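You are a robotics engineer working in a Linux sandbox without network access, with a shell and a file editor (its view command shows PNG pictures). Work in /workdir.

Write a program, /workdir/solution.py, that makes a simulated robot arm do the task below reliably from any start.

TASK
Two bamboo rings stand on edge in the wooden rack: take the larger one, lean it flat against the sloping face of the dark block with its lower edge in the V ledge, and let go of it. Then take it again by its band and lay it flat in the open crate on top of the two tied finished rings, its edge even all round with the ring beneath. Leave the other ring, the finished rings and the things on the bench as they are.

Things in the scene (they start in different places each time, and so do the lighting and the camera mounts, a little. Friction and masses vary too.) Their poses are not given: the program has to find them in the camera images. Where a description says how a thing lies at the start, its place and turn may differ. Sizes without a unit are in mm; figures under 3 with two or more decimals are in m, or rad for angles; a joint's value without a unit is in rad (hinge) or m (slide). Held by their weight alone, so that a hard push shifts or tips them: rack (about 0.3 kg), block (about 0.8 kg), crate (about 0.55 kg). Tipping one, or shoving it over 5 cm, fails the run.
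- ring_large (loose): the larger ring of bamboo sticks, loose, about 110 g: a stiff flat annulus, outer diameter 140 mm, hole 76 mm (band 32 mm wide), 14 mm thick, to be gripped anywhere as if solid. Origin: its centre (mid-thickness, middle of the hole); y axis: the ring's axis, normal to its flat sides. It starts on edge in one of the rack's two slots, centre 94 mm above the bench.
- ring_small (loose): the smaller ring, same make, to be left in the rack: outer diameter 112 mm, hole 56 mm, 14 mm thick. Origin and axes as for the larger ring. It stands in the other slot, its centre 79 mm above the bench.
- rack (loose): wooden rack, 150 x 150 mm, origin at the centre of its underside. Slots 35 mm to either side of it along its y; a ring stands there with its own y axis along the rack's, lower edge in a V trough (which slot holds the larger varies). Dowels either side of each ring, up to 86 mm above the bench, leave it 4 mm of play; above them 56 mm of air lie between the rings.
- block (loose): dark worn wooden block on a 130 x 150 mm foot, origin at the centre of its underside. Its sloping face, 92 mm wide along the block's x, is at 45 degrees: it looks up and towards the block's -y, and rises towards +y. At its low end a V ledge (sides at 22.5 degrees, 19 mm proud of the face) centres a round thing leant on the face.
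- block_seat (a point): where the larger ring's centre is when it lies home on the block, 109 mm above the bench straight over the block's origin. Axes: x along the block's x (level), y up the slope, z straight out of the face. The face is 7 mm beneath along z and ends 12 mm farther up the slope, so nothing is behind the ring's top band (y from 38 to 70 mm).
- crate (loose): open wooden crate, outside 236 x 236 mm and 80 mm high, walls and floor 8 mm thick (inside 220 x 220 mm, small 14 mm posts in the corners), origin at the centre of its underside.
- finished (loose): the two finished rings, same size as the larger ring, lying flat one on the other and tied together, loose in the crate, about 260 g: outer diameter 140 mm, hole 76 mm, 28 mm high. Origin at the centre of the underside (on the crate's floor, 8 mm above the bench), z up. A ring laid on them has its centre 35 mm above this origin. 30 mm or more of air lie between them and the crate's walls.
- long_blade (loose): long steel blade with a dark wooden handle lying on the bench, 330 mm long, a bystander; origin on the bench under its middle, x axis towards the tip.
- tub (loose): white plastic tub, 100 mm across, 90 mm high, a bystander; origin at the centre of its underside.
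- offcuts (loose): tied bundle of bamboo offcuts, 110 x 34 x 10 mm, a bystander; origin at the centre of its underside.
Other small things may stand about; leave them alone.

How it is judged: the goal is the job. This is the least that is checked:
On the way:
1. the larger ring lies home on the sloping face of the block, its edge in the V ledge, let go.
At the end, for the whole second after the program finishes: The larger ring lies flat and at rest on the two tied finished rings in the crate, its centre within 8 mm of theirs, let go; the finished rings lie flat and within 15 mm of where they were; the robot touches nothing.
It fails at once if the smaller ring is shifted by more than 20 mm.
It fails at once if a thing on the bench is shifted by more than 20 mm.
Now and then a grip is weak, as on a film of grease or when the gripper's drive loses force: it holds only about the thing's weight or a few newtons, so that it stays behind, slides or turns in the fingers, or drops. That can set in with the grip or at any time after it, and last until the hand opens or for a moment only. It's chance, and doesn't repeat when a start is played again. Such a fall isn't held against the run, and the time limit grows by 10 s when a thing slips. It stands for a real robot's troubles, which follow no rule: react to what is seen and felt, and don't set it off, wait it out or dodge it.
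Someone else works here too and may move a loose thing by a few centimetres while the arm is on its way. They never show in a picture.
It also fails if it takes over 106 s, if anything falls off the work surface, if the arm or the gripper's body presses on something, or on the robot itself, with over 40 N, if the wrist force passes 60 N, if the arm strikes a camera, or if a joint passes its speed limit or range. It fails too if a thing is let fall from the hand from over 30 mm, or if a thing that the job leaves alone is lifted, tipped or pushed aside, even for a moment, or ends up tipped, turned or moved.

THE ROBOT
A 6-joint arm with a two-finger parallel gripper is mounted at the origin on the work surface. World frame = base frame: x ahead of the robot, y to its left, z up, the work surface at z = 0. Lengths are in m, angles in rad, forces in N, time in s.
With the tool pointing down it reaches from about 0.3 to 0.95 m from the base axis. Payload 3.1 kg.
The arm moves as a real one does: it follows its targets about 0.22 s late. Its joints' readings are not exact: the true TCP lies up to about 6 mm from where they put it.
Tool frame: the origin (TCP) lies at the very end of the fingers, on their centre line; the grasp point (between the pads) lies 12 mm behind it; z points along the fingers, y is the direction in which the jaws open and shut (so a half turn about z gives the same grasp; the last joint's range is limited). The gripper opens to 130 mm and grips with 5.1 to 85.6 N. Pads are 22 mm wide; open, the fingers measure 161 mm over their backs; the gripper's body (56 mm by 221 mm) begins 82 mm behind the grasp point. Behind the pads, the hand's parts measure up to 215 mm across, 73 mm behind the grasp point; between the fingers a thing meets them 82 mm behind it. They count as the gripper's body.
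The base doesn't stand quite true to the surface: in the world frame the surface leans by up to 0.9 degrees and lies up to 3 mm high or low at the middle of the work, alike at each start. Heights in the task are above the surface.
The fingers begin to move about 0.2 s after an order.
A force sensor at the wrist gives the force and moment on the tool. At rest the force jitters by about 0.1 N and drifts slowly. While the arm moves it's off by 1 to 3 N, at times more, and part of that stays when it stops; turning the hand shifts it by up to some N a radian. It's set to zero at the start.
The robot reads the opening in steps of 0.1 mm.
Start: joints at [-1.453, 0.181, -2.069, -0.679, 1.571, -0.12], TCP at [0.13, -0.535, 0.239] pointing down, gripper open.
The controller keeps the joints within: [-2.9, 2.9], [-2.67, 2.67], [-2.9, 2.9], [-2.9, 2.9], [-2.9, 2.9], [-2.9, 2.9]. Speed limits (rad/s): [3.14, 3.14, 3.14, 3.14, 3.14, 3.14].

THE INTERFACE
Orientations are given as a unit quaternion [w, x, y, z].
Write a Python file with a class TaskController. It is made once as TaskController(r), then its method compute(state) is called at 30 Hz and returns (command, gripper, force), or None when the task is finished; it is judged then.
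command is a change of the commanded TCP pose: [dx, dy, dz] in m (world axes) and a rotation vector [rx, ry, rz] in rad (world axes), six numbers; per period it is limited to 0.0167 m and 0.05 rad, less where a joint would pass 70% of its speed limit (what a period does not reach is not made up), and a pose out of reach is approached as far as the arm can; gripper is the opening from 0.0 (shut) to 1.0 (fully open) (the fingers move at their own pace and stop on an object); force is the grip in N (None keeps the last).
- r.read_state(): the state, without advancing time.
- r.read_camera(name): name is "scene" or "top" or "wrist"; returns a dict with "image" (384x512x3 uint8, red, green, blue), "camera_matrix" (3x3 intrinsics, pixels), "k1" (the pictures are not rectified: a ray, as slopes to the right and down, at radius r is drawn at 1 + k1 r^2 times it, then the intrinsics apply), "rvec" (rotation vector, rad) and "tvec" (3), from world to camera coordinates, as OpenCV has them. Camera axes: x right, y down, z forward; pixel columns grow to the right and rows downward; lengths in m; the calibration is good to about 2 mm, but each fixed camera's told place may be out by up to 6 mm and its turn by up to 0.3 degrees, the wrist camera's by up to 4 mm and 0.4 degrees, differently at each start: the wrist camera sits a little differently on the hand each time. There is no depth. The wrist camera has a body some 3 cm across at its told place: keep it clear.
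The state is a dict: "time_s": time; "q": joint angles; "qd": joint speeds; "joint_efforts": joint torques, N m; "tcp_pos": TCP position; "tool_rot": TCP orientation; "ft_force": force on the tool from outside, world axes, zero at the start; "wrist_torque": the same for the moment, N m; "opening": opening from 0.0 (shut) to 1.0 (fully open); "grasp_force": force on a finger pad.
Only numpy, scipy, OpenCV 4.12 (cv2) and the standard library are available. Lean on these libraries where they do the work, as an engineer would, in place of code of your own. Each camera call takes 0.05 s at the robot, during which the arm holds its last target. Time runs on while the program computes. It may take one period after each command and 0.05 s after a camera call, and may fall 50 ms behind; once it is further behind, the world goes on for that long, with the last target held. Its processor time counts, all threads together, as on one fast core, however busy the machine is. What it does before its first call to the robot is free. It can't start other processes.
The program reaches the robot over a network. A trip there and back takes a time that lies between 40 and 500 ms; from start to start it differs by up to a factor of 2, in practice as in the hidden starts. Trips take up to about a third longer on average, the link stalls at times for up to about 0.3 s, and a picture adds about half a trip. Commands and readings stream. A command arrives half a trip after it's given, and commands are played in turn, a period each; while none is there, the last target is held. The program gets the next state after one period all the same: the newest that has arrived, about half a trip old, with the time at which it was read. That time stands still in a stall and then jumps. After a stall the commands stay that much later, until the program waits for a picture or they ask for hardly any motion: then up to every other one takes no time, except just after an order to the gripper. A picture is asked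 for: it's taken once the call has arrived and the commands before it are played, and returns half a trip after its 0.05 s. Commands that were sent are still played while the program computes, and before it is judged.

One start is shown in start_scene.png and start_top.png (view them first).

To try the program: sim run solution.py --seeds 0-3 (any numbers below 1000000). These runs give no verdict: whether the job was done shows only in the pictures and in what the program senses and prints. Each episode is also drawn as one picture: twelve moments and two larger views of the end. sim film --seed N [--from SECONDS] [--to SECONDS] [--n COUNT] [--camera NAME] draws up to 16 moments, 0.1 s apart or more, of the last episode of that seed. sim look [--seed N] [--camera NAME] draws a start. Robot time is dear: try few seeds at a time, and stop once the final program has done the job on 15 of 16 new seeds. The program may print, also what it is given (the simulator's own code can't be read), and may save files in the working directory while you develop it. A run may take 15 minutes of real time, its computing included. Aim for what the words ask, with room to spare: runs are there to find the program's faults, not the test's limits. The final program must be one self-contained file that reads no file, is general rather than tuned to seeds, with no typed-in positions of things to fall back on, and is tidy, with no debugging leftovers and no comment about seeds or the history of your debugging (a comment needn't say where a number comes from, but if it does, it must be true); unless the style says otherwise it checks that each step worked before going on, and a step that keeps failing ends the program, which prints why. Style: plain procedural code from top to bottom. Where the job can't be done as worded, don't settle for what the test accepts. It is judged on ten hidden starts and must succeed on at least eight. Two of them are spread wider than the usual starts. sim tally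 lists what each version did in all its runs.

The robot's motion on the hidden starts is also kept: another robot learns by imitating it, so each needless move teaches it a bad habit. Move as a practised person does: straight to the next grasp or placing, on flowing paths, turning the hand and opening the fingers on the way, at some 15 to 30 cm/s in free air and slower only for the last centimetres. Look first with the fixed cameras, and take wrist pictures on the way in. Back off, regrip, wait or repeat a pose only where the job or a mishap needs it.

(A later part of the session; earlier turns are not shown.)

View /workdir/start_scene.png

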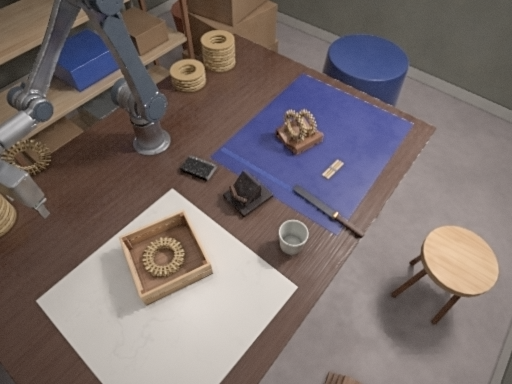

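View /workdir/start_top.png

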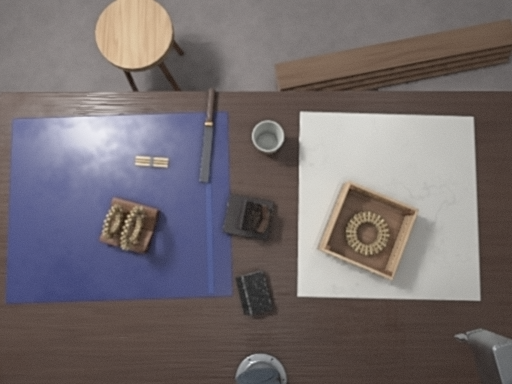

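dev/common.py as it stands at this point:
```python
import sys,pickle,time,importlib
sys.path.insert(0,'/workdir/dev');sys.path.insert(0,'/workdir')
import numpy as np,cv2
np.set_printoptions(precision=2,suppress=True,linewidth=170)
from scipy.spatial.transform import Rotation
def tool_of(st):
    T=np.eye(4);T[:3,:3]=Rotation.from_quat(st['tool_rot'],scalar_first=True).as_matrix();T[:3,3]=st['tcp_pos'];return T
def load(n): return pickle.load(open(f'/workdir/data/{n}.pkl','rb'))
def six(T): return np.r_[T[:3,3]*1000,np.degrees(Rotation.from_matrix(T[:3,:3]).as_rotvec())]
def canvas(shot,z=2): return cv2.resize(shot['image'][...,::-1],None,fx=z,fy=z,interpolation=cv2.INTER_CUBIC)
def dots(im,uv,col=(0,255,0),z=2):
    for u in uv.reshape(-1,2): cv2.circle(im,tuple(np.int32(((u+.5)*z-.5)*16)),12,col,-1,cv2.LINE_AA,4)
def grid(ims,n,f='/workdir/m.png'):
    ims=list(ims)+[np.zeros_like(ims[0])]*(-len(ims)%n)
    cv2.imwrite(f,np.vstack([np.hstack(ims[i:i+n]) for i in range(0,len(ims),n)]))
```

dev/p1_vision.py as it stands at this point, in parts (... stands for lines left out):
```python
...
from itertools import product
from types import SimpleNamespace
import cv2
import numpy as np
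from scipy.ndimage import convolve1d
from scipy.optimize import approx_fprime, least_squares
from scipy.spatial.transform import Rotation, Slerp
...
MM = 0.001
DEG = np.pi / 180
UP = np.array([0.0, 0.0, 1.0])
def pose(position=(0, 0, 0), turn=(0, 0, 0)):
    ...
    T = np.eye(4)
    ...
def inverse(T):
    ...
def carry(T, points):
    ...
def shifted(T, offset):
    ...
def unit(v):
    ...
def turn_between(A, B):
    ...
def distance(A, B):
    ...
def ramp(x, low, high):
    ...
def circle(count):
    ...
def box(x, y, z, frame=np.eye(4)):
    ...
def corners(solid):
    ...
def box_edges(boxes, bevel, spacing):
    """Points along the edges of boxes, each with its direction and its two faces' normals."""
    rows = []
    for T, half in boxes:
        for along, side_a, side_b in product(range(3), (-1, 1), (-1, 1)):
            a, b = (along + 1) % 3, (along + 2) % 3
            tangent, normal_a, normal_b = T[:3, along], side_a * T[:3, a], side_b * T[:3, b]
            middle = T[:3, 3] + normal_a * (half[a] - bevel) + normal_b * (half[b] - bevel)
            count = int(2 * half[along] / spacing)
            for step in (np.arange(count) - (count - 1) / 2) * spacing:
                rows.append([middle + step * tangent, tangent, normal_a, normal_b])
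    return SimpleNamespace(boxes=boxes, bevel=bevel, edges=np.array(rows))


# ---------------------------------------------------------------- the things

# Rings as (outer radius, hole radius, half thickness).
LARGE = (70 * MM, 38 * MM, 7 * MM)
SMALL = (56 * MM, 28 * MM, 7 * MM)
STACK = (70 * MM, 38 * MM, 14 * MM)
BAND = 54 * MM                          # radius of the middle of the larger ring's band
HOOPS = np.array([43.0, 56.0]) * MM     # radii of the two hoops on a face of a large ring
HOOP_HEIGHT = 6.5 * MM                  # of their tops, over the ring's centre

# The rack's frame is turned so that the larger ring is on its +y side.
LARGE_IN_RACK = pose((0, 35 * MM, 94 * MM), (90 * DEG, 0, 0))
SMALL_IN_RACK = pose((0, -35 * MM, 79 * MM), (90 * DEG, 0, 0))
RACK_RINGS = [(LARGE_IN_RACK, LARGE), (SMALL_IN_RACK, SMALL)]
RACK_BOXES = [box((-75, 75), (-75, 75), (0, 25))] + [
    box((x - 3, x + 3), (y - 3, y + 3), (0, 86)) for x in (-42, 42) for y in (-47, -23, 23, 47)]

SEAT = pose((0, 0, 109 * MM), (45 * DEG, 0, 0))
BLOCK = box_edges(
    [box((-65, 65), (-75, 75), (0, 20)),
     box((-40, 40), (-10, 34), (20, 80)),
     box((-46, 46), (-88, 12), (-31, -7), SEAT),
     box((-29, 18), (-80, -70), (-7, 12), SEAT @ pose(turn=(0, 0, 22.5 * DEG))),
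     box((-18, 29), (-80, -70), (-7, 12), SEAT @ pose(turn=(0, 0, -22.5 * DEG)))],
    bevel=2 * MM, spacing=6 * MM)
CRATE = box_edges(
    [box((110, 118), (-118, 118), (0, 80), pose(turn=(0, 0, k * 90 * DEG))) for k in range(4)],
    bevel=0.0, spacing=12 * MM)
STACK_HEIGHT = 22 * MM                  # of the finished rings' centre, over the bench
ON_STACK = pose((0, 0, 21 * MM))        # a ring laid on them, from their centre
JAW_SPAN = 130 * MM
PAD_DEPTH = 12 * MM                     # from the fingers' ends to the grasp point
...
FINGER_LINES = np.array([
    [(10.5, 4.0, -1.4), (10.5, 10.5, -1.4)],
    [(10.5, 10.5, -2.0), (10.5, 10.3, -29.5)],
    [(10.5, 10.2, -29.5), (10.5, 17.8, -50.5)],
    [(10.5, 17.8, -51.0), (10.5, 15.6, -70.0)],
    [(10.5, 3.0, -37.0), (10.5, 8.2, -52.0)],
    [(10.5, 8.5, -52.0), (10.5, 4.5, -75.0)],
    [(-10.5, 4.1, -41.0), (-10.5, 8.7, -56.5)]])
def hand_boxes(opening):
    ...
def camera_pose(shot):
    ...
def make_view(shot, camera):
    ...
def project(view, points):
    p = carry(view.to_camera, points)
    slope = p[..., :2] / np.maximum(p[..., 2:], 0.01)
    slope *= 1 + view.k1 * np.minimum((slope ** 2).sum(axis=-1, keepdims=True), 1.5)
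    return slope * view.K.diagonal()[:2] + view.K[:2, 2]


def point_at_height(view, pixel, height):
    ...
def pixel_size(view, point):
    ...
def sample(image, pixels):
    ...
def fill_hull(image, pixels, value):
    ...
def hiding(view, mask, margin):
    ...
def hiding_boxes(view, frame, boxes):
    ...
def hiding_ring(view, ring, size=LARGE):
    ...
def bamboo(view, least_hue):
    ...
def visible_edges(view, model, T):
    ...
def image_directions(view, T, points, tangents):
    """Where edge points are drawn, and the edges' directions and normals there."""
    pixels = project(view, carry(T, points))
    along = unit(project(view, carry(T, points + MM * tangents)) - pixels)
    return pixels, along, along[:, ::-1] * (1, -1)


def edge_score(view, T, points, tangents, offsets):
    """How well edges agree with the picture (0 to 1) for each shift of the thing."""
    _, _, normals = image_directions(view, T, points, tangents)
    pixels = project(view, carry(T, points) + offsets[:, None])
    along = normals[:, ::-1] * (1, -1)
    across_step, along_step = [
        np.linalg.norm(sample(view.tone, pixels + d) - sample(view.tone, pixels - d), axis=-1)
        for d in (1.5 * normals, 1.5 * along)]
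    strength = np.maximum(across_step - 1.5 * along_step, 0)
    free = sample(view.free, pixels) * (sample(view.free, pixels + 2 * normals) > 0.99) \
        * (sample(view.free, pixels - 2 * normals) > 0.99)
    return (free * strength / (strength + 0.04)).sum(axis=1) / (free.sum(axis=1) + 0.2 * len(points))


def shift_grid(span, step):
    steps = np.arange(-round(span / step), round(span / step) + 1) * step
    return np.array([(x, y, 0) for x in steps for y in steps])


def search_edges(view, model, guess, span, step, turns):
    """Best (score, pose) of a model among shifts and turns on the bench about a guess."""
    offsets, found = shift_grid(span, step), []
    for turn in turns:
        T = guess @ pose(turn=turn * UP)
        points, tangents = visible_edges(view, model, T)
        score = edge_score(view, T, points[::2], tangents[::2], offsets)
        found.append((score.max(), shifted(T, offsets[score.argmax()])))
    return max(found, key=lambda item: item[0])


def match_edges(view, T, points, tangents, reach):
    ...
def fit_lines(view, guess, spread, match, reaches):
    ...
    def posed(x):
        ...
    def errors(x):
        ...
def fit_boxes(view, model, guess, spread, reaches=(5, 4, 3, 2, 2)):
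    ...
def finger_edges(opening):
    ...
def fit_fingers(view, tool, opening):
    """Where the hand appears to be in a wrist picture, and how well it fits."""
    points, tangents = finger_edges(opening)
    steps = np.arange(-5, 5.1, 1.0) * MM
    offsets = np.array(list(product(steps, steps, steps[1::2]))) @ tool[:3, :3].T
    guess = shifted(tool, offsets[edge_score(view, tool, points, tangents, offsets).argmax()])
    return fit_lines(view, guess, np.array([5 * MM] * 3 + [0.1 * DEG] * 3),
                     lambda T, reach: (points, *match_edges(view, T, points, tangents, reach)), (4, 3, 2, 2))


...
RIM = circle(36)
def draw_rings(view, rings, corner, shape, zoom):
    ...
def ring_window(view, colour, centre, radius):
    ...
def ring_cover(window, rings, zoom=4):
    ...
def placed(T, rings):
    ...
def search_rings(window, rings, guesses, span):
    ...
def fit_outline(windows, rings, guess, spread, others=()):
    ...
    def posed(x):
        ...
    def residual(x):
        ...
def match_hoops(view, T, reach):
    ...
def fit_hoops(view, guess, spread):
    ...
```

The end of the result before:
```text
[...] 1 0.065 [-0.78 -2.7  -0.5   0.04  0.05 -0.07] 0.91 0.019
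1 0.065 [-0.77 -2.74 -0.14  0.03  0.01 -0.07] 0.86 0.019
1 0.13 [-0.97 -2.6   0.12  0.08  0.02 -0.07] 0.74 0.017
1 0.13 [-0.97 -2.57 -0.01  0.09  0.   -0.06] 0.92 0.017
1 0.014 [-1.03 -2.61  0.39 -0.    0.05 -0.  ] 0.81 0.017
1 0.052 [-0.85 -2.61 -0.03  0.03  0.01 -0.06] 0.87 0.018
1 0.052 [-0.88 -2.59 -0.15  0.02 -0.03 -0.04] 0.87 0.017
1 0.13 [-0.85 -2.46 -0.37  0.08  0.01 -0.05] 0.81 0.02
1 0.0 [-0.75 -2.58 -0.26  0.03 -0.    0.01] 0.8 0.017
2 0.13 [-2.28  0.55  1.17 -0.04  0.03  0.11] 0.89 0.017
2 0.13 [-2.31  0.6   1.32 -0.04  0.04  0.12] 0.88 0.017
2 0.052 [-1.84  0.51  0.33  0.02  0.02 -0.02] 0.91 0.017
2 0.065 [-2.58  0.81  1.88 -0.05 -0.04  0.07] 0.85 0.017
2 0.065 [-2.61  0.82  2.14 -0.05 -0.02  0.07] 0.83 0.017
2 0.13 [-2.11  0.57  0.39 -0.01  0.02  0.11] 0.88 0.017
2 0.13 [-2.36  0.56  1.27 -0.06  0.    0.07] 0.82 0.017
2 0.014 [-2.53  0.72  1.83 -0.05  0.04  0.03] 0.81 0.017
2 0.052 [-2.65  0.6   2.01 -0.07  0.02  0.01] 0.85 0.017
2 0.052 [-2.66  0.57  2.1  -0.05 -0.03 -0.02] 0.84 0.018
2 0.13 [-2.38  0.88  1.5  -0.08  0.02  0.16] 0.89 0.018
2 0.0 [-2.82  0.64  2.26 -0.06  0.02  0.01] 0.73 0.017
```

```bash
cd /workdir/dev; export OMP_NUM_THREADS=1; cat > blk.py <<'E'
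from common import *
import p1_vision as V
from p1_vision import *
ims=[]
for s,b0,c0 in((1,(.59,.033),(.582,-.375)),(2,(.508,.085),(.573,-.189))):
    d=load(f'st_{s}');nom=inverse(tool_of(d['state']))@camera_pose(d['wrist'])
    T,q=fit_fingers(make_view(d['wrist'],nom),np.eye(4),.13);mount=inverse(T)@nom
    P=load(f'survey_{s}')[0]
    def view(a):
        tool=camera_pose(a)@inverse(nom);return hiding_boxes(make_view(a,tool@mount),tool,hand_boxes(a['state']['opening']*.13))
    for i in(3,4,5,6,7,8,9,11):
        if s==1 and i>7: continue
        v=view(P[i]);t=time.time()
        sc,T=search_edges(v,BLOCK,pose((*b0,0)),.045,.003,np.arange(-16,17,4)*DEG);t1=time.time()-t
        T,q=fit_boxes(v,BLOCK,T,np.array([10*MM]*3+[.5*DEG,.5*DEG,5*DEG]))
        print(s,i,'block',round(sc,2),six(T),round(q,2),round(t1,3),round(time.time()-t,3))
        if i in(4,6,7):
            im=canvas(P[i],4);dots(im,project(v,carry(T,visible_edges(v,BLOCK,T)[0])),z=4);c=np.int32(project(v,carry(T,UP*.06))*4);ims.append(im[max(0,c[1]-400):,c[0]-400:c[0]+400][:800])
    for i in(0,1,2):
        v=view(P[i]);t=time.time()
        w=ring_window(v,bamboo(v,32.5),np.r_[c0,.022],.13)
        sc,S=search_rings(w,[(np.eye(4),STACK)],[pose((*c0,.022))],.05)[0]
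        S,q=fit_outline([w],[(np.eye(4),STACK)],S,np.array([10*MM]*3+[0,0,0]));t1=time.time()-t
        H,q2=fit_hoops(v,S@pose((0,0,.007)),np.array([5*MM]*3+[1*DEG,1*DEG,0]))
        print(s,i,'stack',six(S),round(q,2),round(t1,3),'hoop',six(H@pose((0,0,-.007))),round(q2,2),round(time.time()-t,3))
        p,px,n,w=match_hoops(v,H,2);e=((project(v,carry(H,p))-px)*n).sum(1).reshape(-1,2);print('   ',np.median(e,0),e.std(0))
        sc,T=search_edges(v,CRATE,pose((*c0,0)),.03,.003,np.arange(-16,17,4)*DEG)
        T,q=fit_boxes(v,CRATE,T,np.array([10*MM]*3+[.5*DEG,.5*DEG,5*DEG]));print('    crate',six(T),q)
    for i in(8,9,10,11):
        v=view(P[i]);t=time.time();r0={1:(.594,.37),2:(.583,.293)}[s]
        w=ring_window(v,bamboo(v,29),np.r_[r0,.09],.14)
        F=search_rings(w,RACK_RINGS,[pose((*r0,0),(0,0,a*DEG)) for a in(-10,0,10,170,180,190)],.05)
        R,q=fit_outline([w],RACK_RINGS,F[0][1],np.array([10*MM]*3+[0,0,10*DEG]))
        L,q=fit_outline([w],[(np.eye(4),LARGE)],R@LARGE_IN_RACK,np.array([3*MM]*3+[2*DEG,2*DEG,0]),[(R@SMALL_IN_RACK,SMALL)])
        print(s,i,'rack',np.array([f[0] for f in F]),six(R),six(L)[:3],L[:3,2],round(q,2),round(time.time()-t,3))
grid(ims,3)
E
python3 blk.py
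```

View /workdir/m.png

```text
1 3 block 0.41 [605.15  33.89  -0.39  -0.26   0.19  -5.14] 0.87 0.173 0.187
1 4 block 0.42 [605.37  34.49  -0.7   -0.08   0.1   -4.88] 0.78 0.162 0.175
1 5 block 0.39 [604.56  33.41   0.27   0.12   0.63  -4.9 ] 0.72 0.176 0.189
1 6 block 0.33 [604.04  33.9   -0.4    0.37   0.56  -4.76] 0.7 0.187 0.201
1 7 block 0.36 [603.07  34.51  -1.07   0.11   0.57  -4.97] 0.85 0.191 0.205
1 0 stack [ 589.48 -378.35   15.17    0.      0.      0.  ] 0.93 0.013 hoop [ 590.68 -378.29   23.44    0.11    0.25    0.  ] 0.91 0.026
    [ 0.74 -0.23] [0.07 0.1 ]
    crate [ 595.33 -381.71    0.27    0.45   -0.38    6.55] 0.77020574
1 1 stack [ 589.08 -378.58   14.57    0.      0.      0.  ] 0.93 0.011 hoop [ 590.68 -378.41   23.69    0.07    0.3     0.  ] 0.91 0.025
    [ 0.72 -0.23] [0.1 0.1]
    crate [ 595.07 -381.9     0.05    0.3    -0.28    6.5 ] 0.7667641
1 2 stack [ 588.68 -378.62   15.58    0.      0.      0.  ] 0.92 0.012 hoop [ 590.28 -378.68   23.84    0.      0.38    0.  ] 0.82 0.025
    [ 0.8  -0.32] [0.2  0.15]
    crate [ 587.25 -383.18    0.16    0.09   -0.49    6.63] 0.6283693
1 8 rack [395.39 342.79 336.33 304.25 256.02 199.27] [595.57 364.61  -9.83   0.     0.     2.78] [593.58 399.75  85.69] [ 0.06 -1.   -0.02] 0.87 0.028
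1 9 rack [512.15 430.26 404.   390.92 329.86 226.1 ] [595.79 364.5  -10.43   0.     0.     2.07] [593.92 400.27  82.31] [ 0.04 -1.   -0.02] 0.87 0.032
1 10 rack [607.16 532.28 466.84 248.57 211.68 209.55] [591.63 377.08 -21.29   0.     0.     1.2 ] [590.75 413.3   74.92] [ 0.02 -1.   -0.05] 0.74 0.032
1 11 rack [540.27 525.51 371.01 205.27 174.64 113.79] [594.75 361.54 -12.66   0.     0.     3.87] [592.79 395.77  78.6 ] [ 0.06 -1.    0.02] 0.86 0.028
2 3 block 0.43 [505.1  102.17  -2.24   0.05   0.5   -1.12] 0.7 0.182 0.196
2 4 block 0.47 [505.27 101.26  -2.34  -0.09   0.47  -1.1 ] 0.78 0.161 0.175
2 5 block 0.4 [507.88  98.53   2.03  -0.28   0.09  -2.82] 0.72 0.197 0.211
2 6 block 0.35 [505.6   99.16   0.82  -0.08   0.46  -2.74] 0.76 0.18 0.194
2 7 block 0.37 [504.37  97.59  -1.23  -0.99   0.22  -2.13] 0.82 0.223 0.237
2 8 block 0.38 [504.64  98.52  -2.25  -0.66  -0.08  -2.16] 0.8 0.227 0.242
2 9 block 0.35 [504.28  97.72  -2.06  -0.49  -0.05  -1.9 ] 0.81 0.237 0.252
2 11 block 0.38 [504.27  97.46  -0.97  -0.5    0.32  -1.48] 0.84 0.212 0.227
2 0 stack [ 566.23 -179.93   11.66    0.      0.      0.  ] 0.89 0.012 hoop [ 567.88 -180.09   23.42    0.12    0.37    0.  ] 0.91 0.026
    [ 0.73 -0.21] [0.14 0.1 ]
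    crate [ 572.93 -178.05    1.65   -0.27   -0.09    6.55] 0.7204714
2 1 stack [ 565.34 -180.51   11.05    0.      0.      0.  ] 0.89 0.012 hoop [ 567.5  -180.41   23.22   -0.01    0.4     0.  ] 0.91 0.025
    [ 0.75 -0.21] [0.15 0.09]
    crate [ 572.34 -177.93    1.47    0.17    0.05    6.46] 0.6852427
2 2 stack [ 564.61 -180.41   12.42    0.      0.      0.  ] 0.88 0.011 hoop [ 567.14 -180.44   22.79    0.01    0.28    0.  ] 0.81 0.025
    [ 0.88 -0.28] [0.17 0.27]
    crate [ 572.45 -177.6     0.44    0.45   -0.23    6.48] 0.7333466
2 8 rack [424.24 310.2  294.41 292.8  238.32 198.54] [577.04 294.68  -5.67   0.     0.    -0.36] [576.48 329.88  88.35] [-0.   -1.   -0.01] 0.85 0.028
2 9 rack [490.48 388.29 373.84 324.09 301.96 236.08] [576.82 294.54  -6.81   0.     0.    -1.77] [577.31 330.31  86.31] [-0.03 -1.   -0.01] 0.86 0.029
2 10 rack [700.24 659.58 560.22 370.01 351.55 343.59] [572.69 305.28 -18.12   0.     0.    -2.51] [573.8  341.74  76.72] [-0.05 -1.   -0.04] 0.78 0.027
2 11 rack [662.45 620.63 522.87 310.45 267.11 261.72] [574.87 291.51 -12.28   0.     0.     0.98] [575.43 326.6   80.98] [ 0.   -1.    0.02] 0.91 0.031
```

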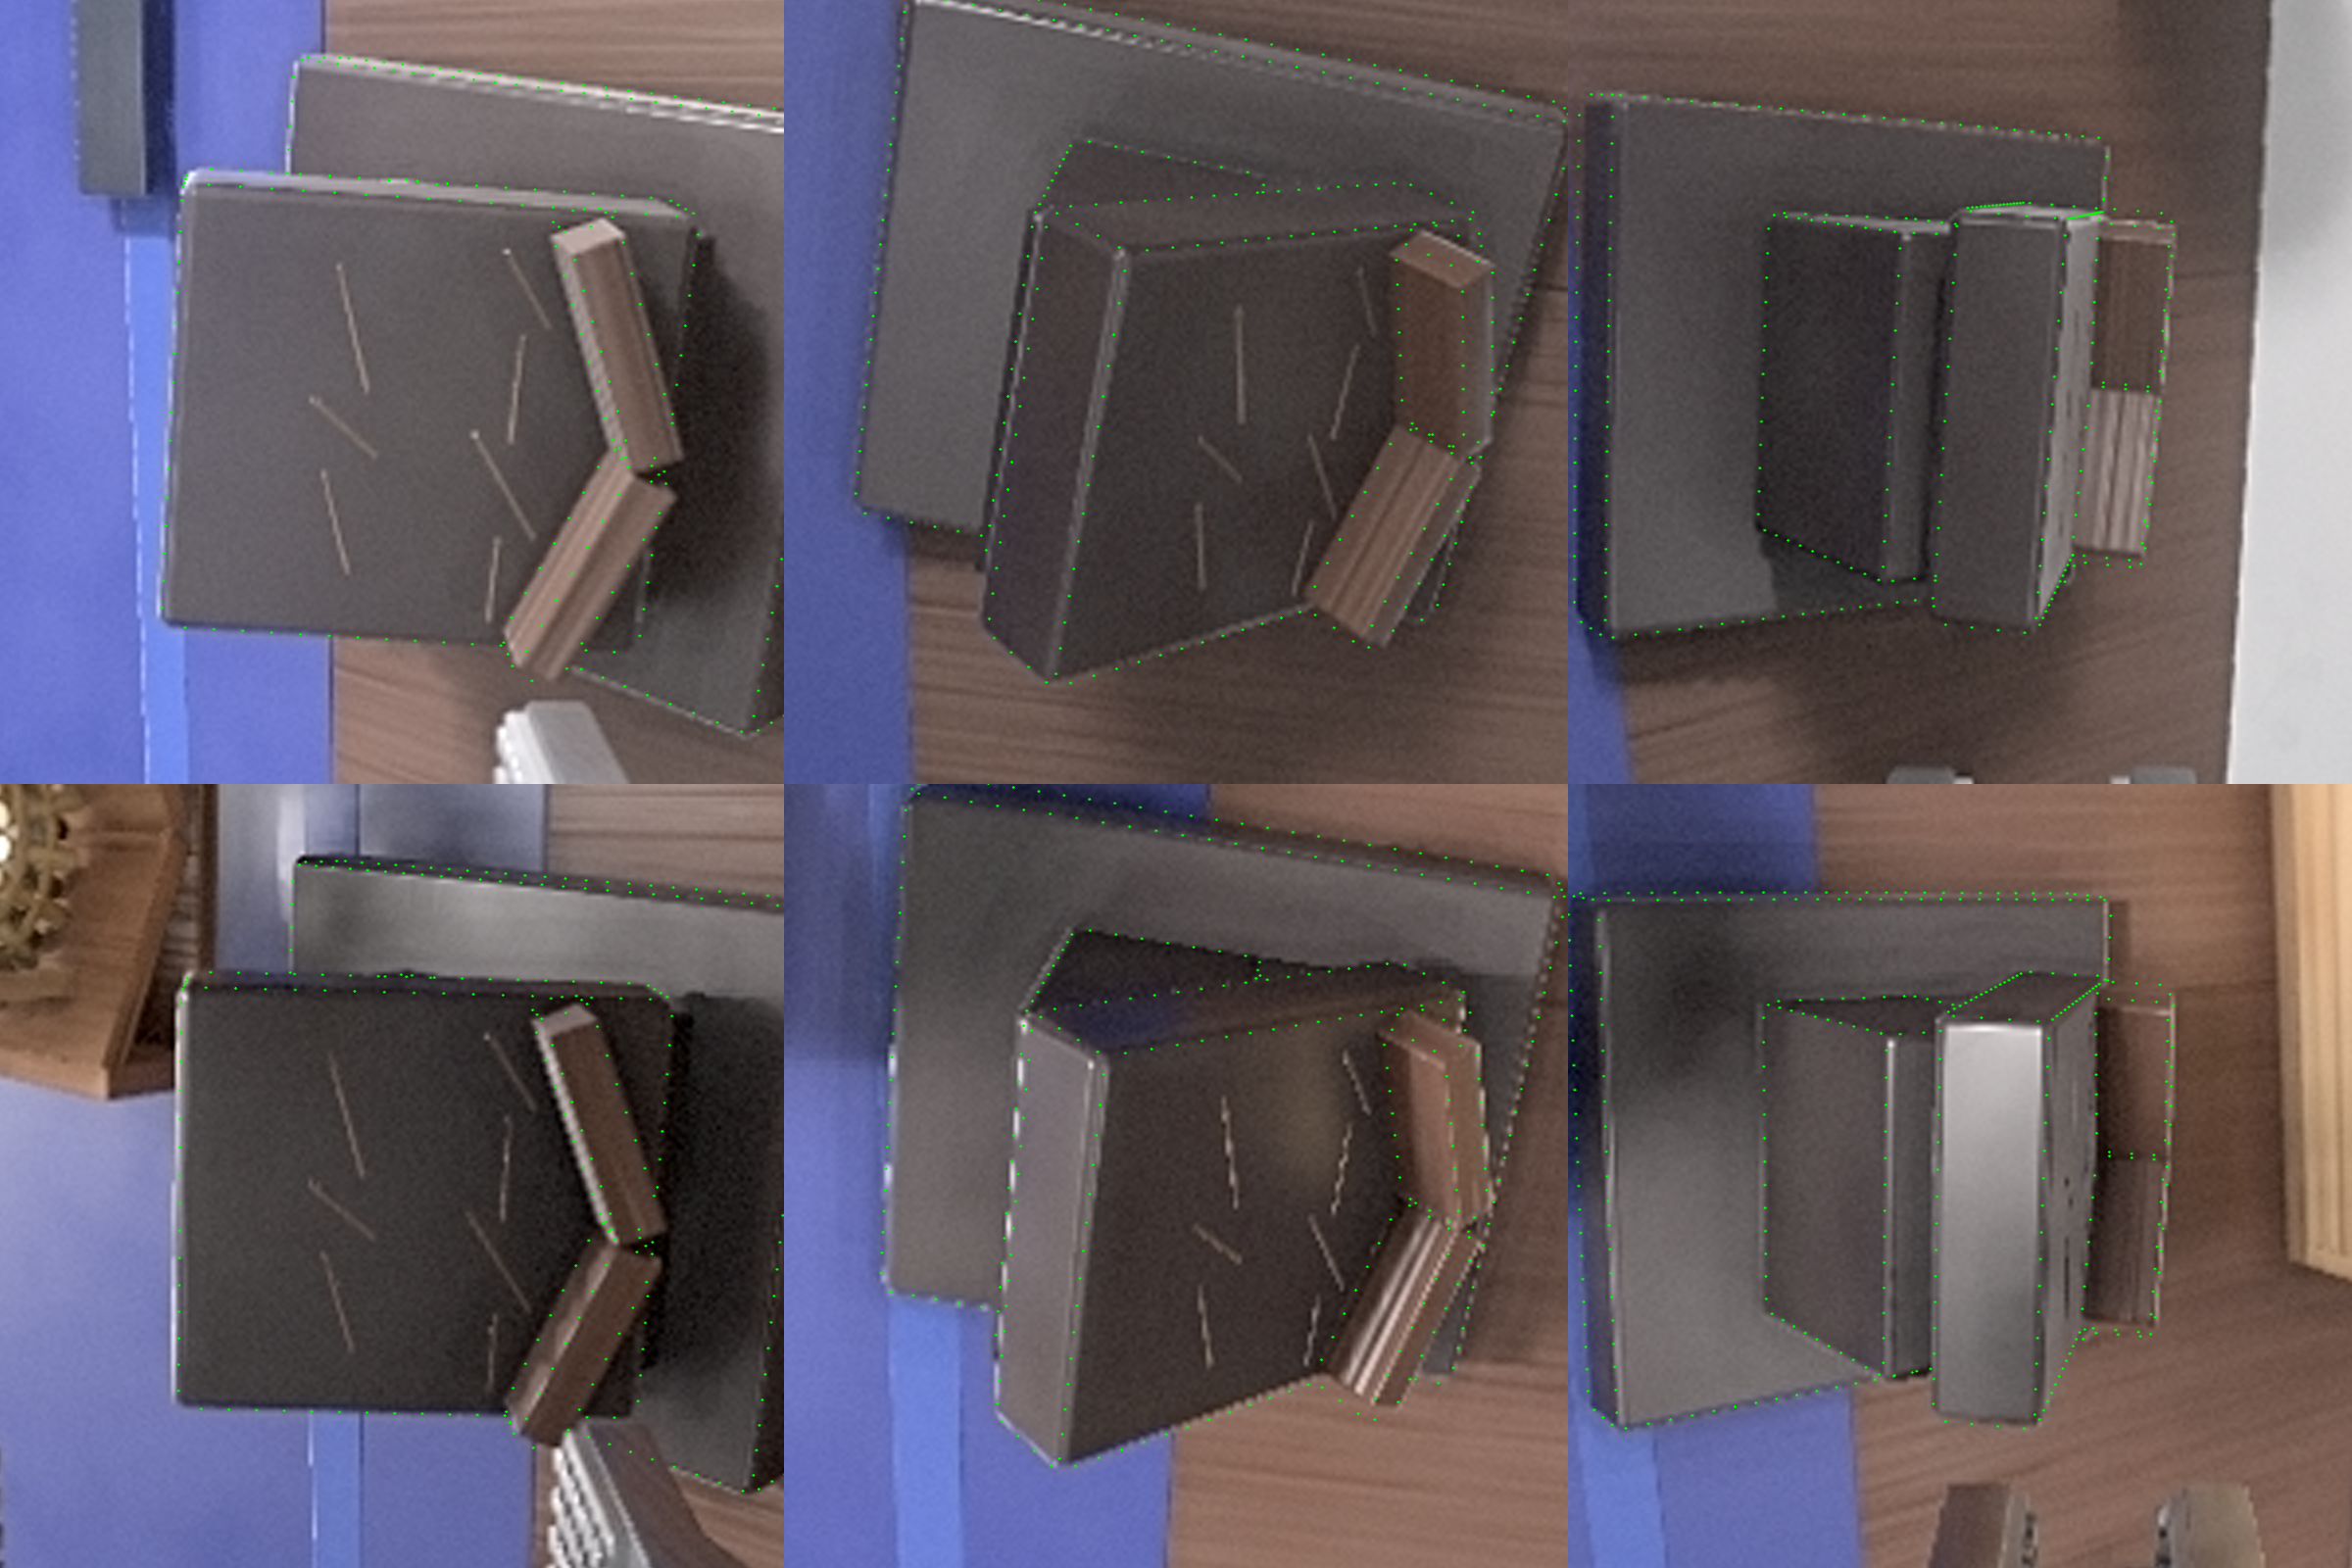

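```bash
cd /workdir/dev; export OMP_NUM_THREADS=1; python3 - <<'E'
s=open('p1_vision.py').read()
a=s.index('def edge_score');b=s.index('def shift_grid')
s=s[:a]+'''def edge_field(view):
    """Per pixel: how clear an edge runs there, as a doubled-angle vector, and whether it is seen."""
    dx, dy = cv2.Sobel(view.tone, -1, 1, 0, scale=1 / 8), cv2.Sobel(view.tone, -1, 0, 1, scale=1 / 8)
    xx, xy, yy = [cv2.transform(a * b, np.ones((1, 3))) for a, b in ((dx, dx), (dx, dy), (dy, dy))]
    free = cv2.erode(view.free, np.ones((5, 5), np.uint8))
    scale = free / (xx + yy + 0.012 ** 2)
    return cv2.GaussianBlur(cv2.merge([(xx - yy) * scale, 2 * xy * scale, free]), (0, 0), 1.2)


def edge_score(view, field, T, points, tangents, offsets):
    """How well edges agree with the picture (up to 1) for each shift of the thing."""
    nx, ny = image_directions(view, T, points, tangents)[2].T
    found = sample(field, project(view, np.float32(carry(T, points)) + np.float32(offsets[:, None])))
    agreement = found[..., 0] @ (nx * nx - ny * ny) + found[..., 1] @ (2 * nx * ny)
    return agreement / (found[..., 2].sum(axis=1) + 0.2 * len(points))


'''+s[b:]
s=s.replace('def search_edges(view, model,','def search_edges(view, field, model,').replace('edge_score(view, T, points[::2]','edge_score(view, field, T, points[::2]')
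s=s.replace('''    guess = shifted(tool, offsets[edge_score(view, tool, points, tangents, offsets).argmax()])''','''    score = edge_score(view, edge_field(view), tool, points, tangents, offsets)
    guess = shifted(tool, offsets[score.argmax()])''')
s=s.replace("box((-29, 18), (-80, -70)","box((-29, 15), (-79, -70)").replace("box((-18, 29), (-80, -70)","box((-15, 29), (-79, -70)")
s=s.replace('''    p = carry(view.to_camera, points)
    slope = p[..., :2] / np.maximum(p[..., 2:], 0.01)
    slope *= 1 + view.k1 * np.minimum((slope ** 2).sum(axis=-1, keepdims=True), 1.5)
    return slope * view.K.diagonal()[:2] + view.K[:2, 2]
''','''    x, y, z = view.to_camera[:3, :3] @ points.reshape(-1, 3).T + view.to_camera[:3, 3:]
    x, y = (x, y) / np.maximum(z, 0.01)
    gain = 1 + view.k1 * np.minimum(x * x + y * y, 1.5)
    pixels = [view.K[0, 0] * gain * x + view.K[0, 2], view.K[1, 1] * gain * y + view.K[1, 2]]
    return np.stack(pixels, axis=-1).reshape(points.shape[:-1] + (2,))
''').replace("np.float32(carry(T, points)) + np.float32(offsets[:, None])","carry(T, points) + offsets[:, None]")
open('p1_vision.py','w').write(s)
E
cat > rack.py <<'E'
from common import *
import p1_vision as V
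from p1_vision import *
def RACK(d):
    Lb,tb,hb,w=d
    return box_edges([box((-75,75),(-75,75),(0,hb))]+[box((0,Lb),(-w,w),(-tb,0),pose(turn=(0,0,k*np.pi))@pose((0,0,.0182),(0,-22.5*DEG,0))) for k in(0,1)],0.,6*MM)
items=[];hoops=[]
for s,r0,c0 in((1,(.595,.364,-.002),(.590,-.378,.030)),(2,(.576,.294,-.002),(.567,-.180,.030))):
    d=load(f'st_{s}');nom=inverse(tool_of(d['state']))@camera_pose(d['wrist'])
    T,q=fit_fingers(make_view(d['wrist'],nom),np.eye(4),.13);mount=inverse(T)@nom;print(six(T))
    P=load(f'survey_{s}')[0]
    def view(a):
        tool=camera_pose(a)@inverse(nom);return hiding_boxes(make_view(a,tool@mount),tool,hand_boxes(a['state']['opening']*.13))
    for i in(4,8,9,10,11):
        v=view(P[i]);T=pose(r0,(0,0,{1:2.5,2:-1}[s]*DEG));items.append((s,i,v,hiding_ring(hiding_ring(v,T@LARGE_IN_RACK),T@SMALL_IN_RACK,SMALL),T,P[i]))
    hoops+=[(view(P[i]),pose(c0)) for i in(0,1,2)]
for H in([43,56],[42.4,56.2],[43.6,55.8],[42.2,56],[43.8,56]):
    V.HOOPS=np.array(H)*MM
    for v,T in hoops[1::2]:
        T,q=fit_hoops(v,T,np.array([5*MM]*3+[1*DEG,1*DEG,0]));p,px,n,w=match_hoops(v,T,2);print(H,six(T),np.median(((project(v,carry(T,p))-px)*n).sum(1).reshape(-1,2),0))
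F=[edge_field(it[3]) for it in items]
def ev(d):
    m=RACK(d);out=[]
    for (s,i,v,h,T,a),f in zip(items,F):
        T=search_edges(h,f,m,T,.006,.002,[0])[1];out.append(fit_boxes(h,m,T,np.array([5*MM]*3+[.3*DEG,.3*DEG,3*DEG])))
    return out
d=[74,8,10,75]
for rep in range(2):
  for k,vals in enumerate((range(68,83,1),range(4,14),range(6,20,1),range(71,78))):
    sc=[np.mean([q for T,q in ev(d[:k]+[x]+d[k+1:])]) for x in vals];d[k]=vals[int(np.argmax(sc))];print(k,d,np.array(sc))
ims=[];m=RACK(d)
for (s,i,v,h,_,a),(T,q) in zip(items,ev(d)):
    print(s,i,six(T),q)
    if i in(4,9,10):
        im=canvas(a,3);dots(im,project(v,carry(T,visible_edges(v,m,T)[0])),z=3);c=np.maximum(np.int32(project(v,carry(T,UP*.03))*3)-330,0);ims.append(im[c[1]:c[1]+660,c[0]:c[0]+660])
    w=ring_window(v,bamboo(v,29),carry(T,UP*.09),.14)
    def f(x):
        R=[(T@pose(x[3:6]*MM*[1,1,0])@LARGE_IN_RACK,np.array(LARGE)+x[:3]*MM),(T@pose([x[3]*MM,x[5]*MM,0])@SMALL_IN_RACK,np.array(SMALL)+x[:3]*MM)]
        return cv2.GaussianBlur(w.free*(ring_cover(w,R)-w.seen),(5,5),1).ravel()
    print('    ',least_squares(f,np.zeros(6),jac=lambda x:approx_fprime(x-.5,f,1.)).x)
grid(ims,3)
E
python3 rack.py
```

View /workdir/m.png

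```text
[-1.13 -2.45  0.07  0.03 -0.03 -0.07]
[-2.47  0.68  1.38 -0.05 -0.02  0.1 ]
[43, 56] [ 590.81 -378.4    31.27    0.04    0.11    0.  ] [ 0.67 -0.3 ]
[43, 56] [ 568.04 -180.12   31.17    0.04    0.11    0.  ] [ 0.68 -0.28]
[43, 56] [ 567.29 -180.43   30.32   -0.01    0.07    0.  ] [ 0.83 -0.38]
[42.4, 56.2] [ 590.3  -378.39   29.17    0.06    0.04    0.  ] [ 1.39 -0.21]
[42.4, 56.2] [ 567.49 -180.01   29.25    0.06   -0.05    0.  ] [ 1.44 -0.25]
[42.4, 56.2] [ 566.69 -180.31   28.73    0.16   -0.18    0.  ] [ 1.67 -0.18]
[43.6, 55.8] [ 590.79 -378.39   31.1     0.08    0.14    0.  ] [ 0.19 -0.11]
[43.6, 55.8] [ 568.06 -180.14   30.96    0.17    0.15    0.  ] [ 0.19 -0.12]
[43.6, 55.8] [ 567.42 -180.43   30.43    0.21    0.16    0.  ] [ 0.21 -0.17]
[42.2, 56] [ 590.53 -378.4    30.2     0.08    0.08    0.  ] [ 1.45 -0.15]
[42.2, 56] [ 567.73 -180.07   30.28    0.08   -0.01    0.  ] [ 1.5  -0.21]
[42.2, 56] [ 566.99 -180.35   29.6     0.15   -0.16    0.  ] [ 1.73 -0.16]
[43.8, 56] [ 590.51 -378.39   29.75    0.08    0.11    0.  ] [ 0.16 -0.1 ]
[43.8, 56] [ 567.79 -180.06   29.6     0.17    0.12    0.  ] [ 0.16 -0.11]
[43.8, 56] [ 567.08 -180.39   29.31    0.21    0.13    0.  ] [ 0.18 -0.16]
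0 [78, 8, 10, 75] [0.72 0.7  0.68 0.65 0.63 0.64 0.64 0.68 0.71 0.75 0.75 0.71 0.67 0.63 0.61]
1 [78, 6, 10, 75] [0.74 0.75 0.76 0.76 0.75 0.74 0.72 0.7  0.66 0.63]
2 [78, 6, 9, 75] [0.76 0.76 0.76 0.77 0.76 0.76 0.76 0.75 0.76 0.76 0.76 0.76 0.76 0.76]
3 [78, 6, 9, 76] [0.67 0.69 0.7  0.73 0.77 0.78 0.74]
0 [78, 6, 9, 76] [0.73 0.72 0.67 0.65 0.63 0.61 0.62 0.66 0.66 0.74 0.78 0.77 0.73 0.68 0.66]
1 [78, 6, 9, 76] [0.75 0.77 0.78 0.77 0.76 0.75 0.74 0.73 0.7  0.66]
2 [78, 6, 17, 76] [0.77 0.77 0.77 0.78 0.77 0.77 0.76 0.77 0.78 0.78 0.78 0.78 0.78 0.78]
3 [78, 6, 17, 76] [0.68 0.67 0.67 0.69 0.76 0.78 0.74]
1 4 [597.94 368.92  -0.87   0.13  -0.01   2.54] 0.7561983
     [-7.35  3.04 -4.31 -0.42  8.35 11.09]
1 8 [596.28 365.02  -4.8   -0.02   0.13   2.4 ] 0.8049123
     [-2.2   0.   -0.46  0.84 -0.49 -0.39]
1 9 [596.56 364.71  -4.28  -0.02   0.04   2.52] 0.7993595
     [-1.8   0.   -0.83  0.43 -0.37 -0.3 ]
1 10 [596.91 366.01  -2.72  -0.14   0.14   2.6 ] 0.74129766
     [-3.65  1.32 -3.48  0.15  0.88  2.24]
1 11 [596.73 363.51  -3.85  -0.06   0.05   2.64] 0.7695652
     [-3.69 -1.87 -1.68  1.07 -0.09  0.77]
2 4 [578.98 300.43  -4.2    0.09   0.07  -0.8 ] 0.7504609
     [-4.97  2.21 -1.86 -0.03  4.84  4.2 ]
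2 8 [577.45 294.97  -3.8    0.04   0.31  -0.94] 0.80143595
     [-2.43 -0.    0.02  0.18 -0.08 -0.12]
2 9 [577.18 294.07  -4.05   0.     0.34  -0.79] 0.8791927
     [-2.35 -0.   -0.63  0.38  0.61 -0.04]
2 10 [577.9  294.98  -1.91  -0.06   0.36  -0.77] 0.6954364
     [-4.48  0.07 -1.81 -0.63  1.25  1.74]
2 11 [577.45 294.82  -3.07  -0.3    0.59  -0.7 ] 0.8144875
     [ -3.09 -10.4   -1.19  -0.42  -1.32  -0.85]
```

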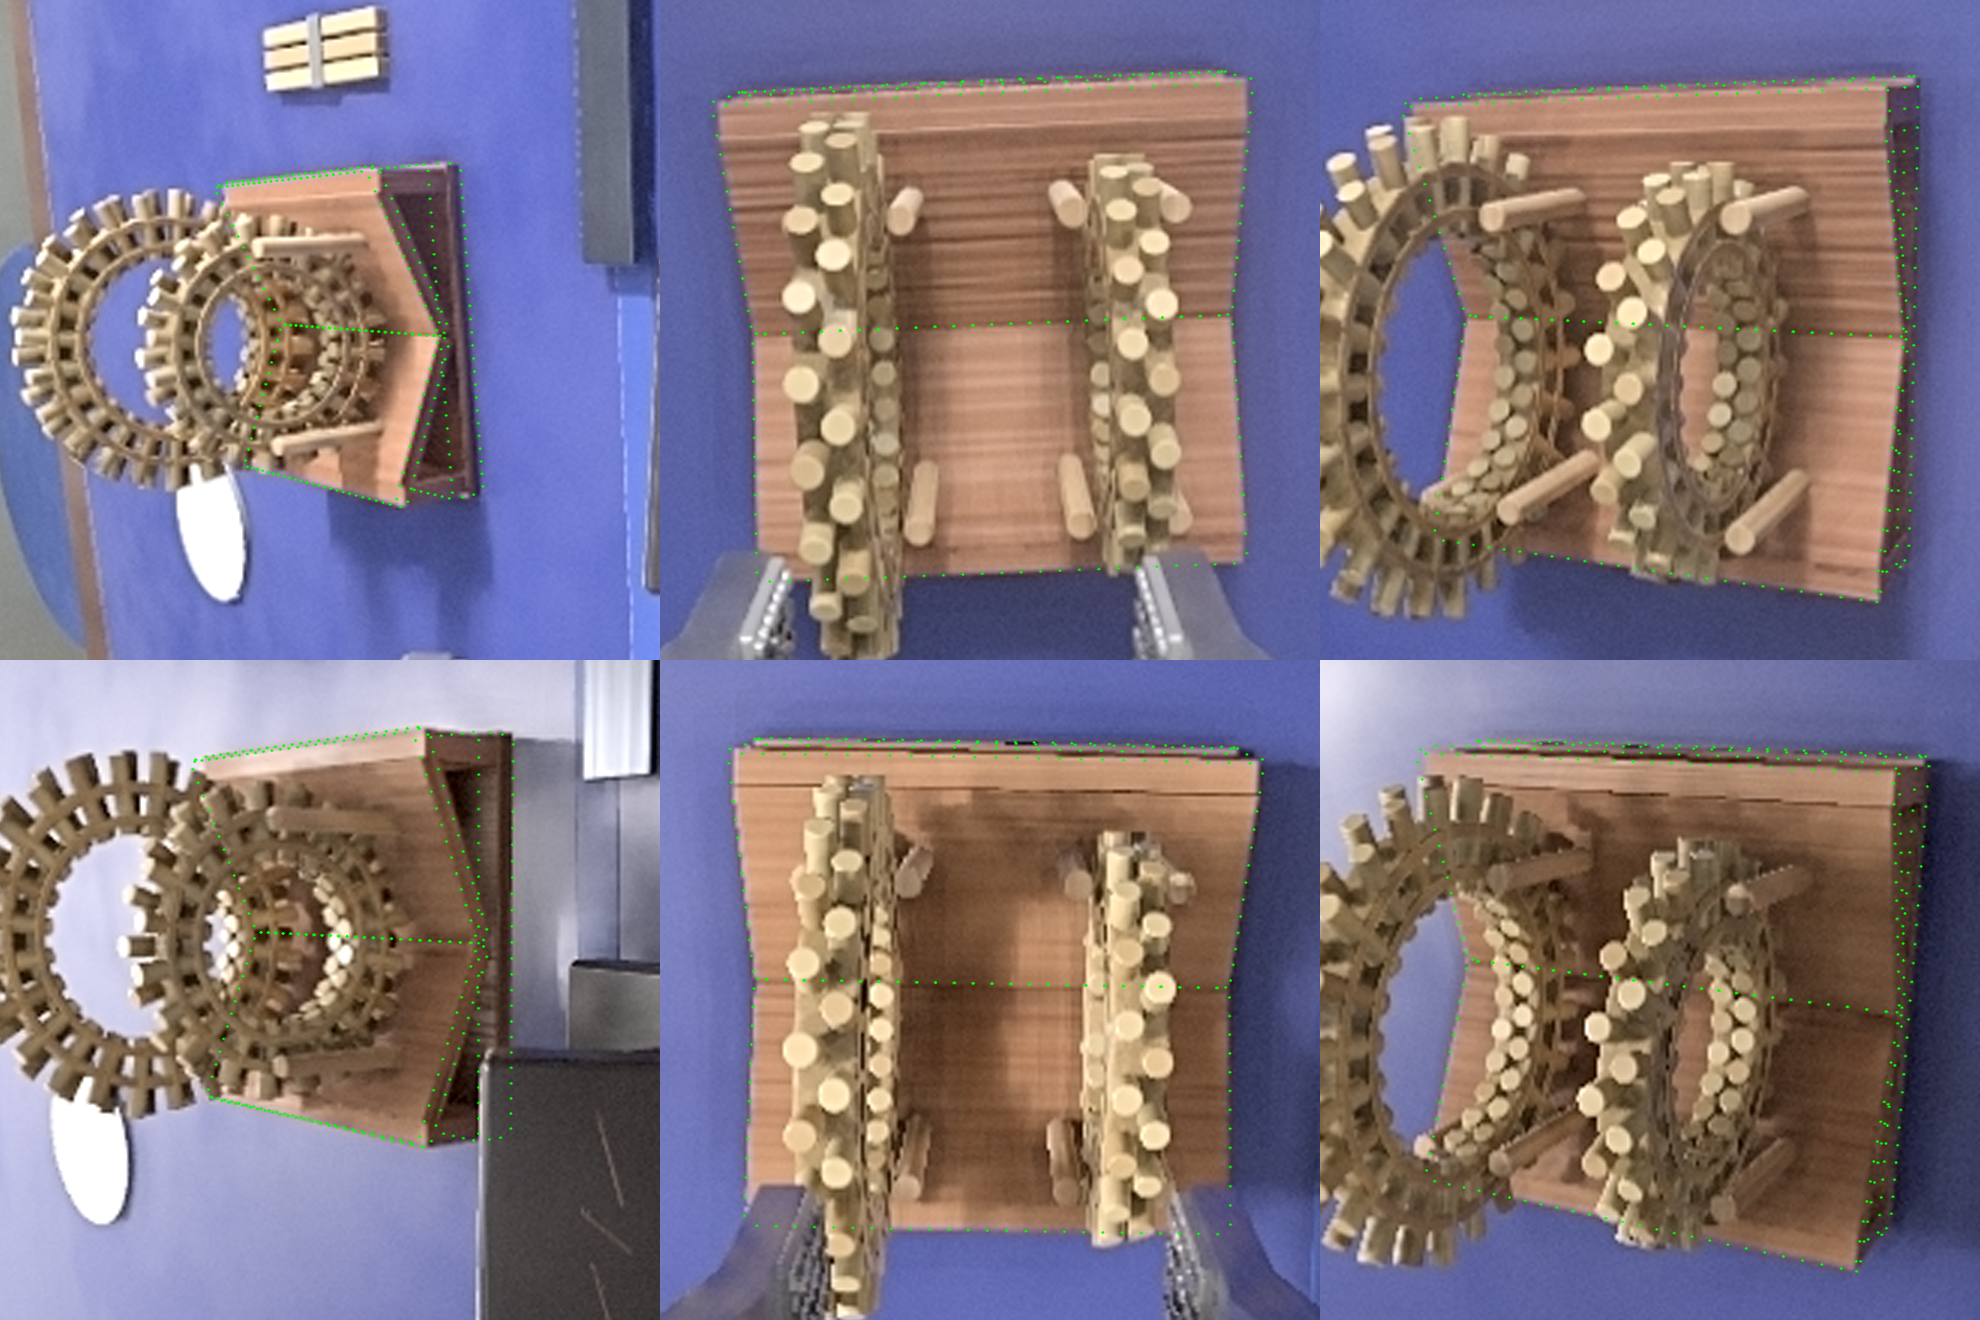

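```bash
cd /workdir/dev; export OMP_NUM_THREADS=1; python3 - <<'E'
s=open('rack.py').read()
s=s.replace("Lb,tb,hb,w=d","x0,hc,hb,x1=d;w=75;tb=6;Lb=x0/np.cos(22.5*DEG)").replace("(0,hb))]+","(0,hb))]+[box((x0,x1),(-75,75),(hb,hc),pose(turn=(0,0,k*np.pi))) for k in(0,1)]+")
s=s.replace("d=[74,8,10,75]","d=[63,44,8,75]").replace("(range(68,83,1),range(4,14),range(6,20,1),range(71,78))","(range(58,68),range(39,50),range(5,15),range(70,78))").replace("[43,56],[42.4,56.2],[43.6,55.8],[42.2,56],[43.8,56]","[44,56],")
open('rack.py','w').write(s)
E
python3 rack.py
```

```text
[-1.13 -2.45  0.07  0.03 -0.03 -0.07]
[-2.47  0.68  1.38 -0.05 -0.02  0.1 ]
[44, 56] [ 590.39 -378.39   29.15    0.1     0.1     0.  ] [ 0.06 -0.02]
[44, 56] [ 567.67 -180.03   29.02    0.2     0.11    0.  ] [ 0.05 -0.02]
[44, 56] [ 566.93 -180.38   28.77    0.23    0.13    0.  ] [ 0.07 -0.08]
0 [63, 44, 8, 75] [0.67 0.68 0.64 0.71 0.73 0.75 0.73 0.73 0.7  0.66]
1 [63, 41, 8, 75] [0.74 0.74 0.78 0.76 0.76 0.75 0.75 0.74 0.72 0.72 0.71]
2 [63, 41, 6, 75] [0.78 0.78 0.78 0.78 0.77 0.77 0.77 0.77 0.76 0.77]
3 [63, 41, 6, 74] [0.62 0.68 0.74 0.78 0.79 0.78 0.72 0.65]
0 [63, 41, 6, 74] [0.71 0.7  0.69 0.77 0.78 0.79 0.76 0.73 0.68 0.64]
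1 [63, 42, 6, 74] [0.75 0.76 0.79 0.79 0.79 0.77 0.76 0.75 0.74 0.74 0.73]
2 [63, 42, 5, 74] [0.8  0.79 0.79 0.79 0.79 0.78 0.78 0.78 0.77 0.78]
3 [63, 42, 5, 74] [0.63 0.67 0.76 0.78 0.8  0.77 0.72 0.65]
1 4 [597.92 368.41  -1.32   0.09   0.02   2.13] 0.7735849
     [-7.21  3.02 -4.62 -0.54  9.33 12.79]
1 8 [596.38 365.01  -1.63   0.05  -0.16   2.57] 0.8330954
     [-2.61  0.   -0.53  1.99 -0.89  0.02]
1 9 [596.54 364.68  -1.21   0.04  -0.19   2.65] 0.86629385
     [-2.15  0.   -0.98  1.46 -0.62  0.16]
1 10 [597.07 365.11  -0.49   0.15   0.06   2.45] 0.74523675
     [-4.27  1.44 -3.2   0.83  0.62  2.69]
1 11 [596.57 364.31  -2.28  -0.13  -0.04   2.6 ] 0.7744467
     [-3.69 -3.08 -1.93  1.95 -0.55  0.65]
2 4 [578.65 298.49  -2.45   0.15   0.02  -0.21] 0.6840191
     [-5.35  2.   -2.01  0.75  3.67  3.51]
2 8 [578.02 295.06   1.    -0.03   0.41  -0.99] 0.9083843
     [-2.6  -0.   -0.3   0.58 -0.6   0.23]
2 9 [577.59 294.07   0.13  -0.02   0.28  -0.82] 0.8883943
     [-3.28 -0.   -0.73  1.4   0.09  0.36]
2 10 [577.22 294.32  -0.36  -0.     0.04  -0.58] 0.7695212
     [-5.28  0.34 -1.5   0.98  1.12  1.92]
2 11 [577.6  294.49  -0.61  -0.05   0.18  -1.18] 0.7578374
     [ -4.04 -10.72  -1.31   1.24   0.24   0.8 ]
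```

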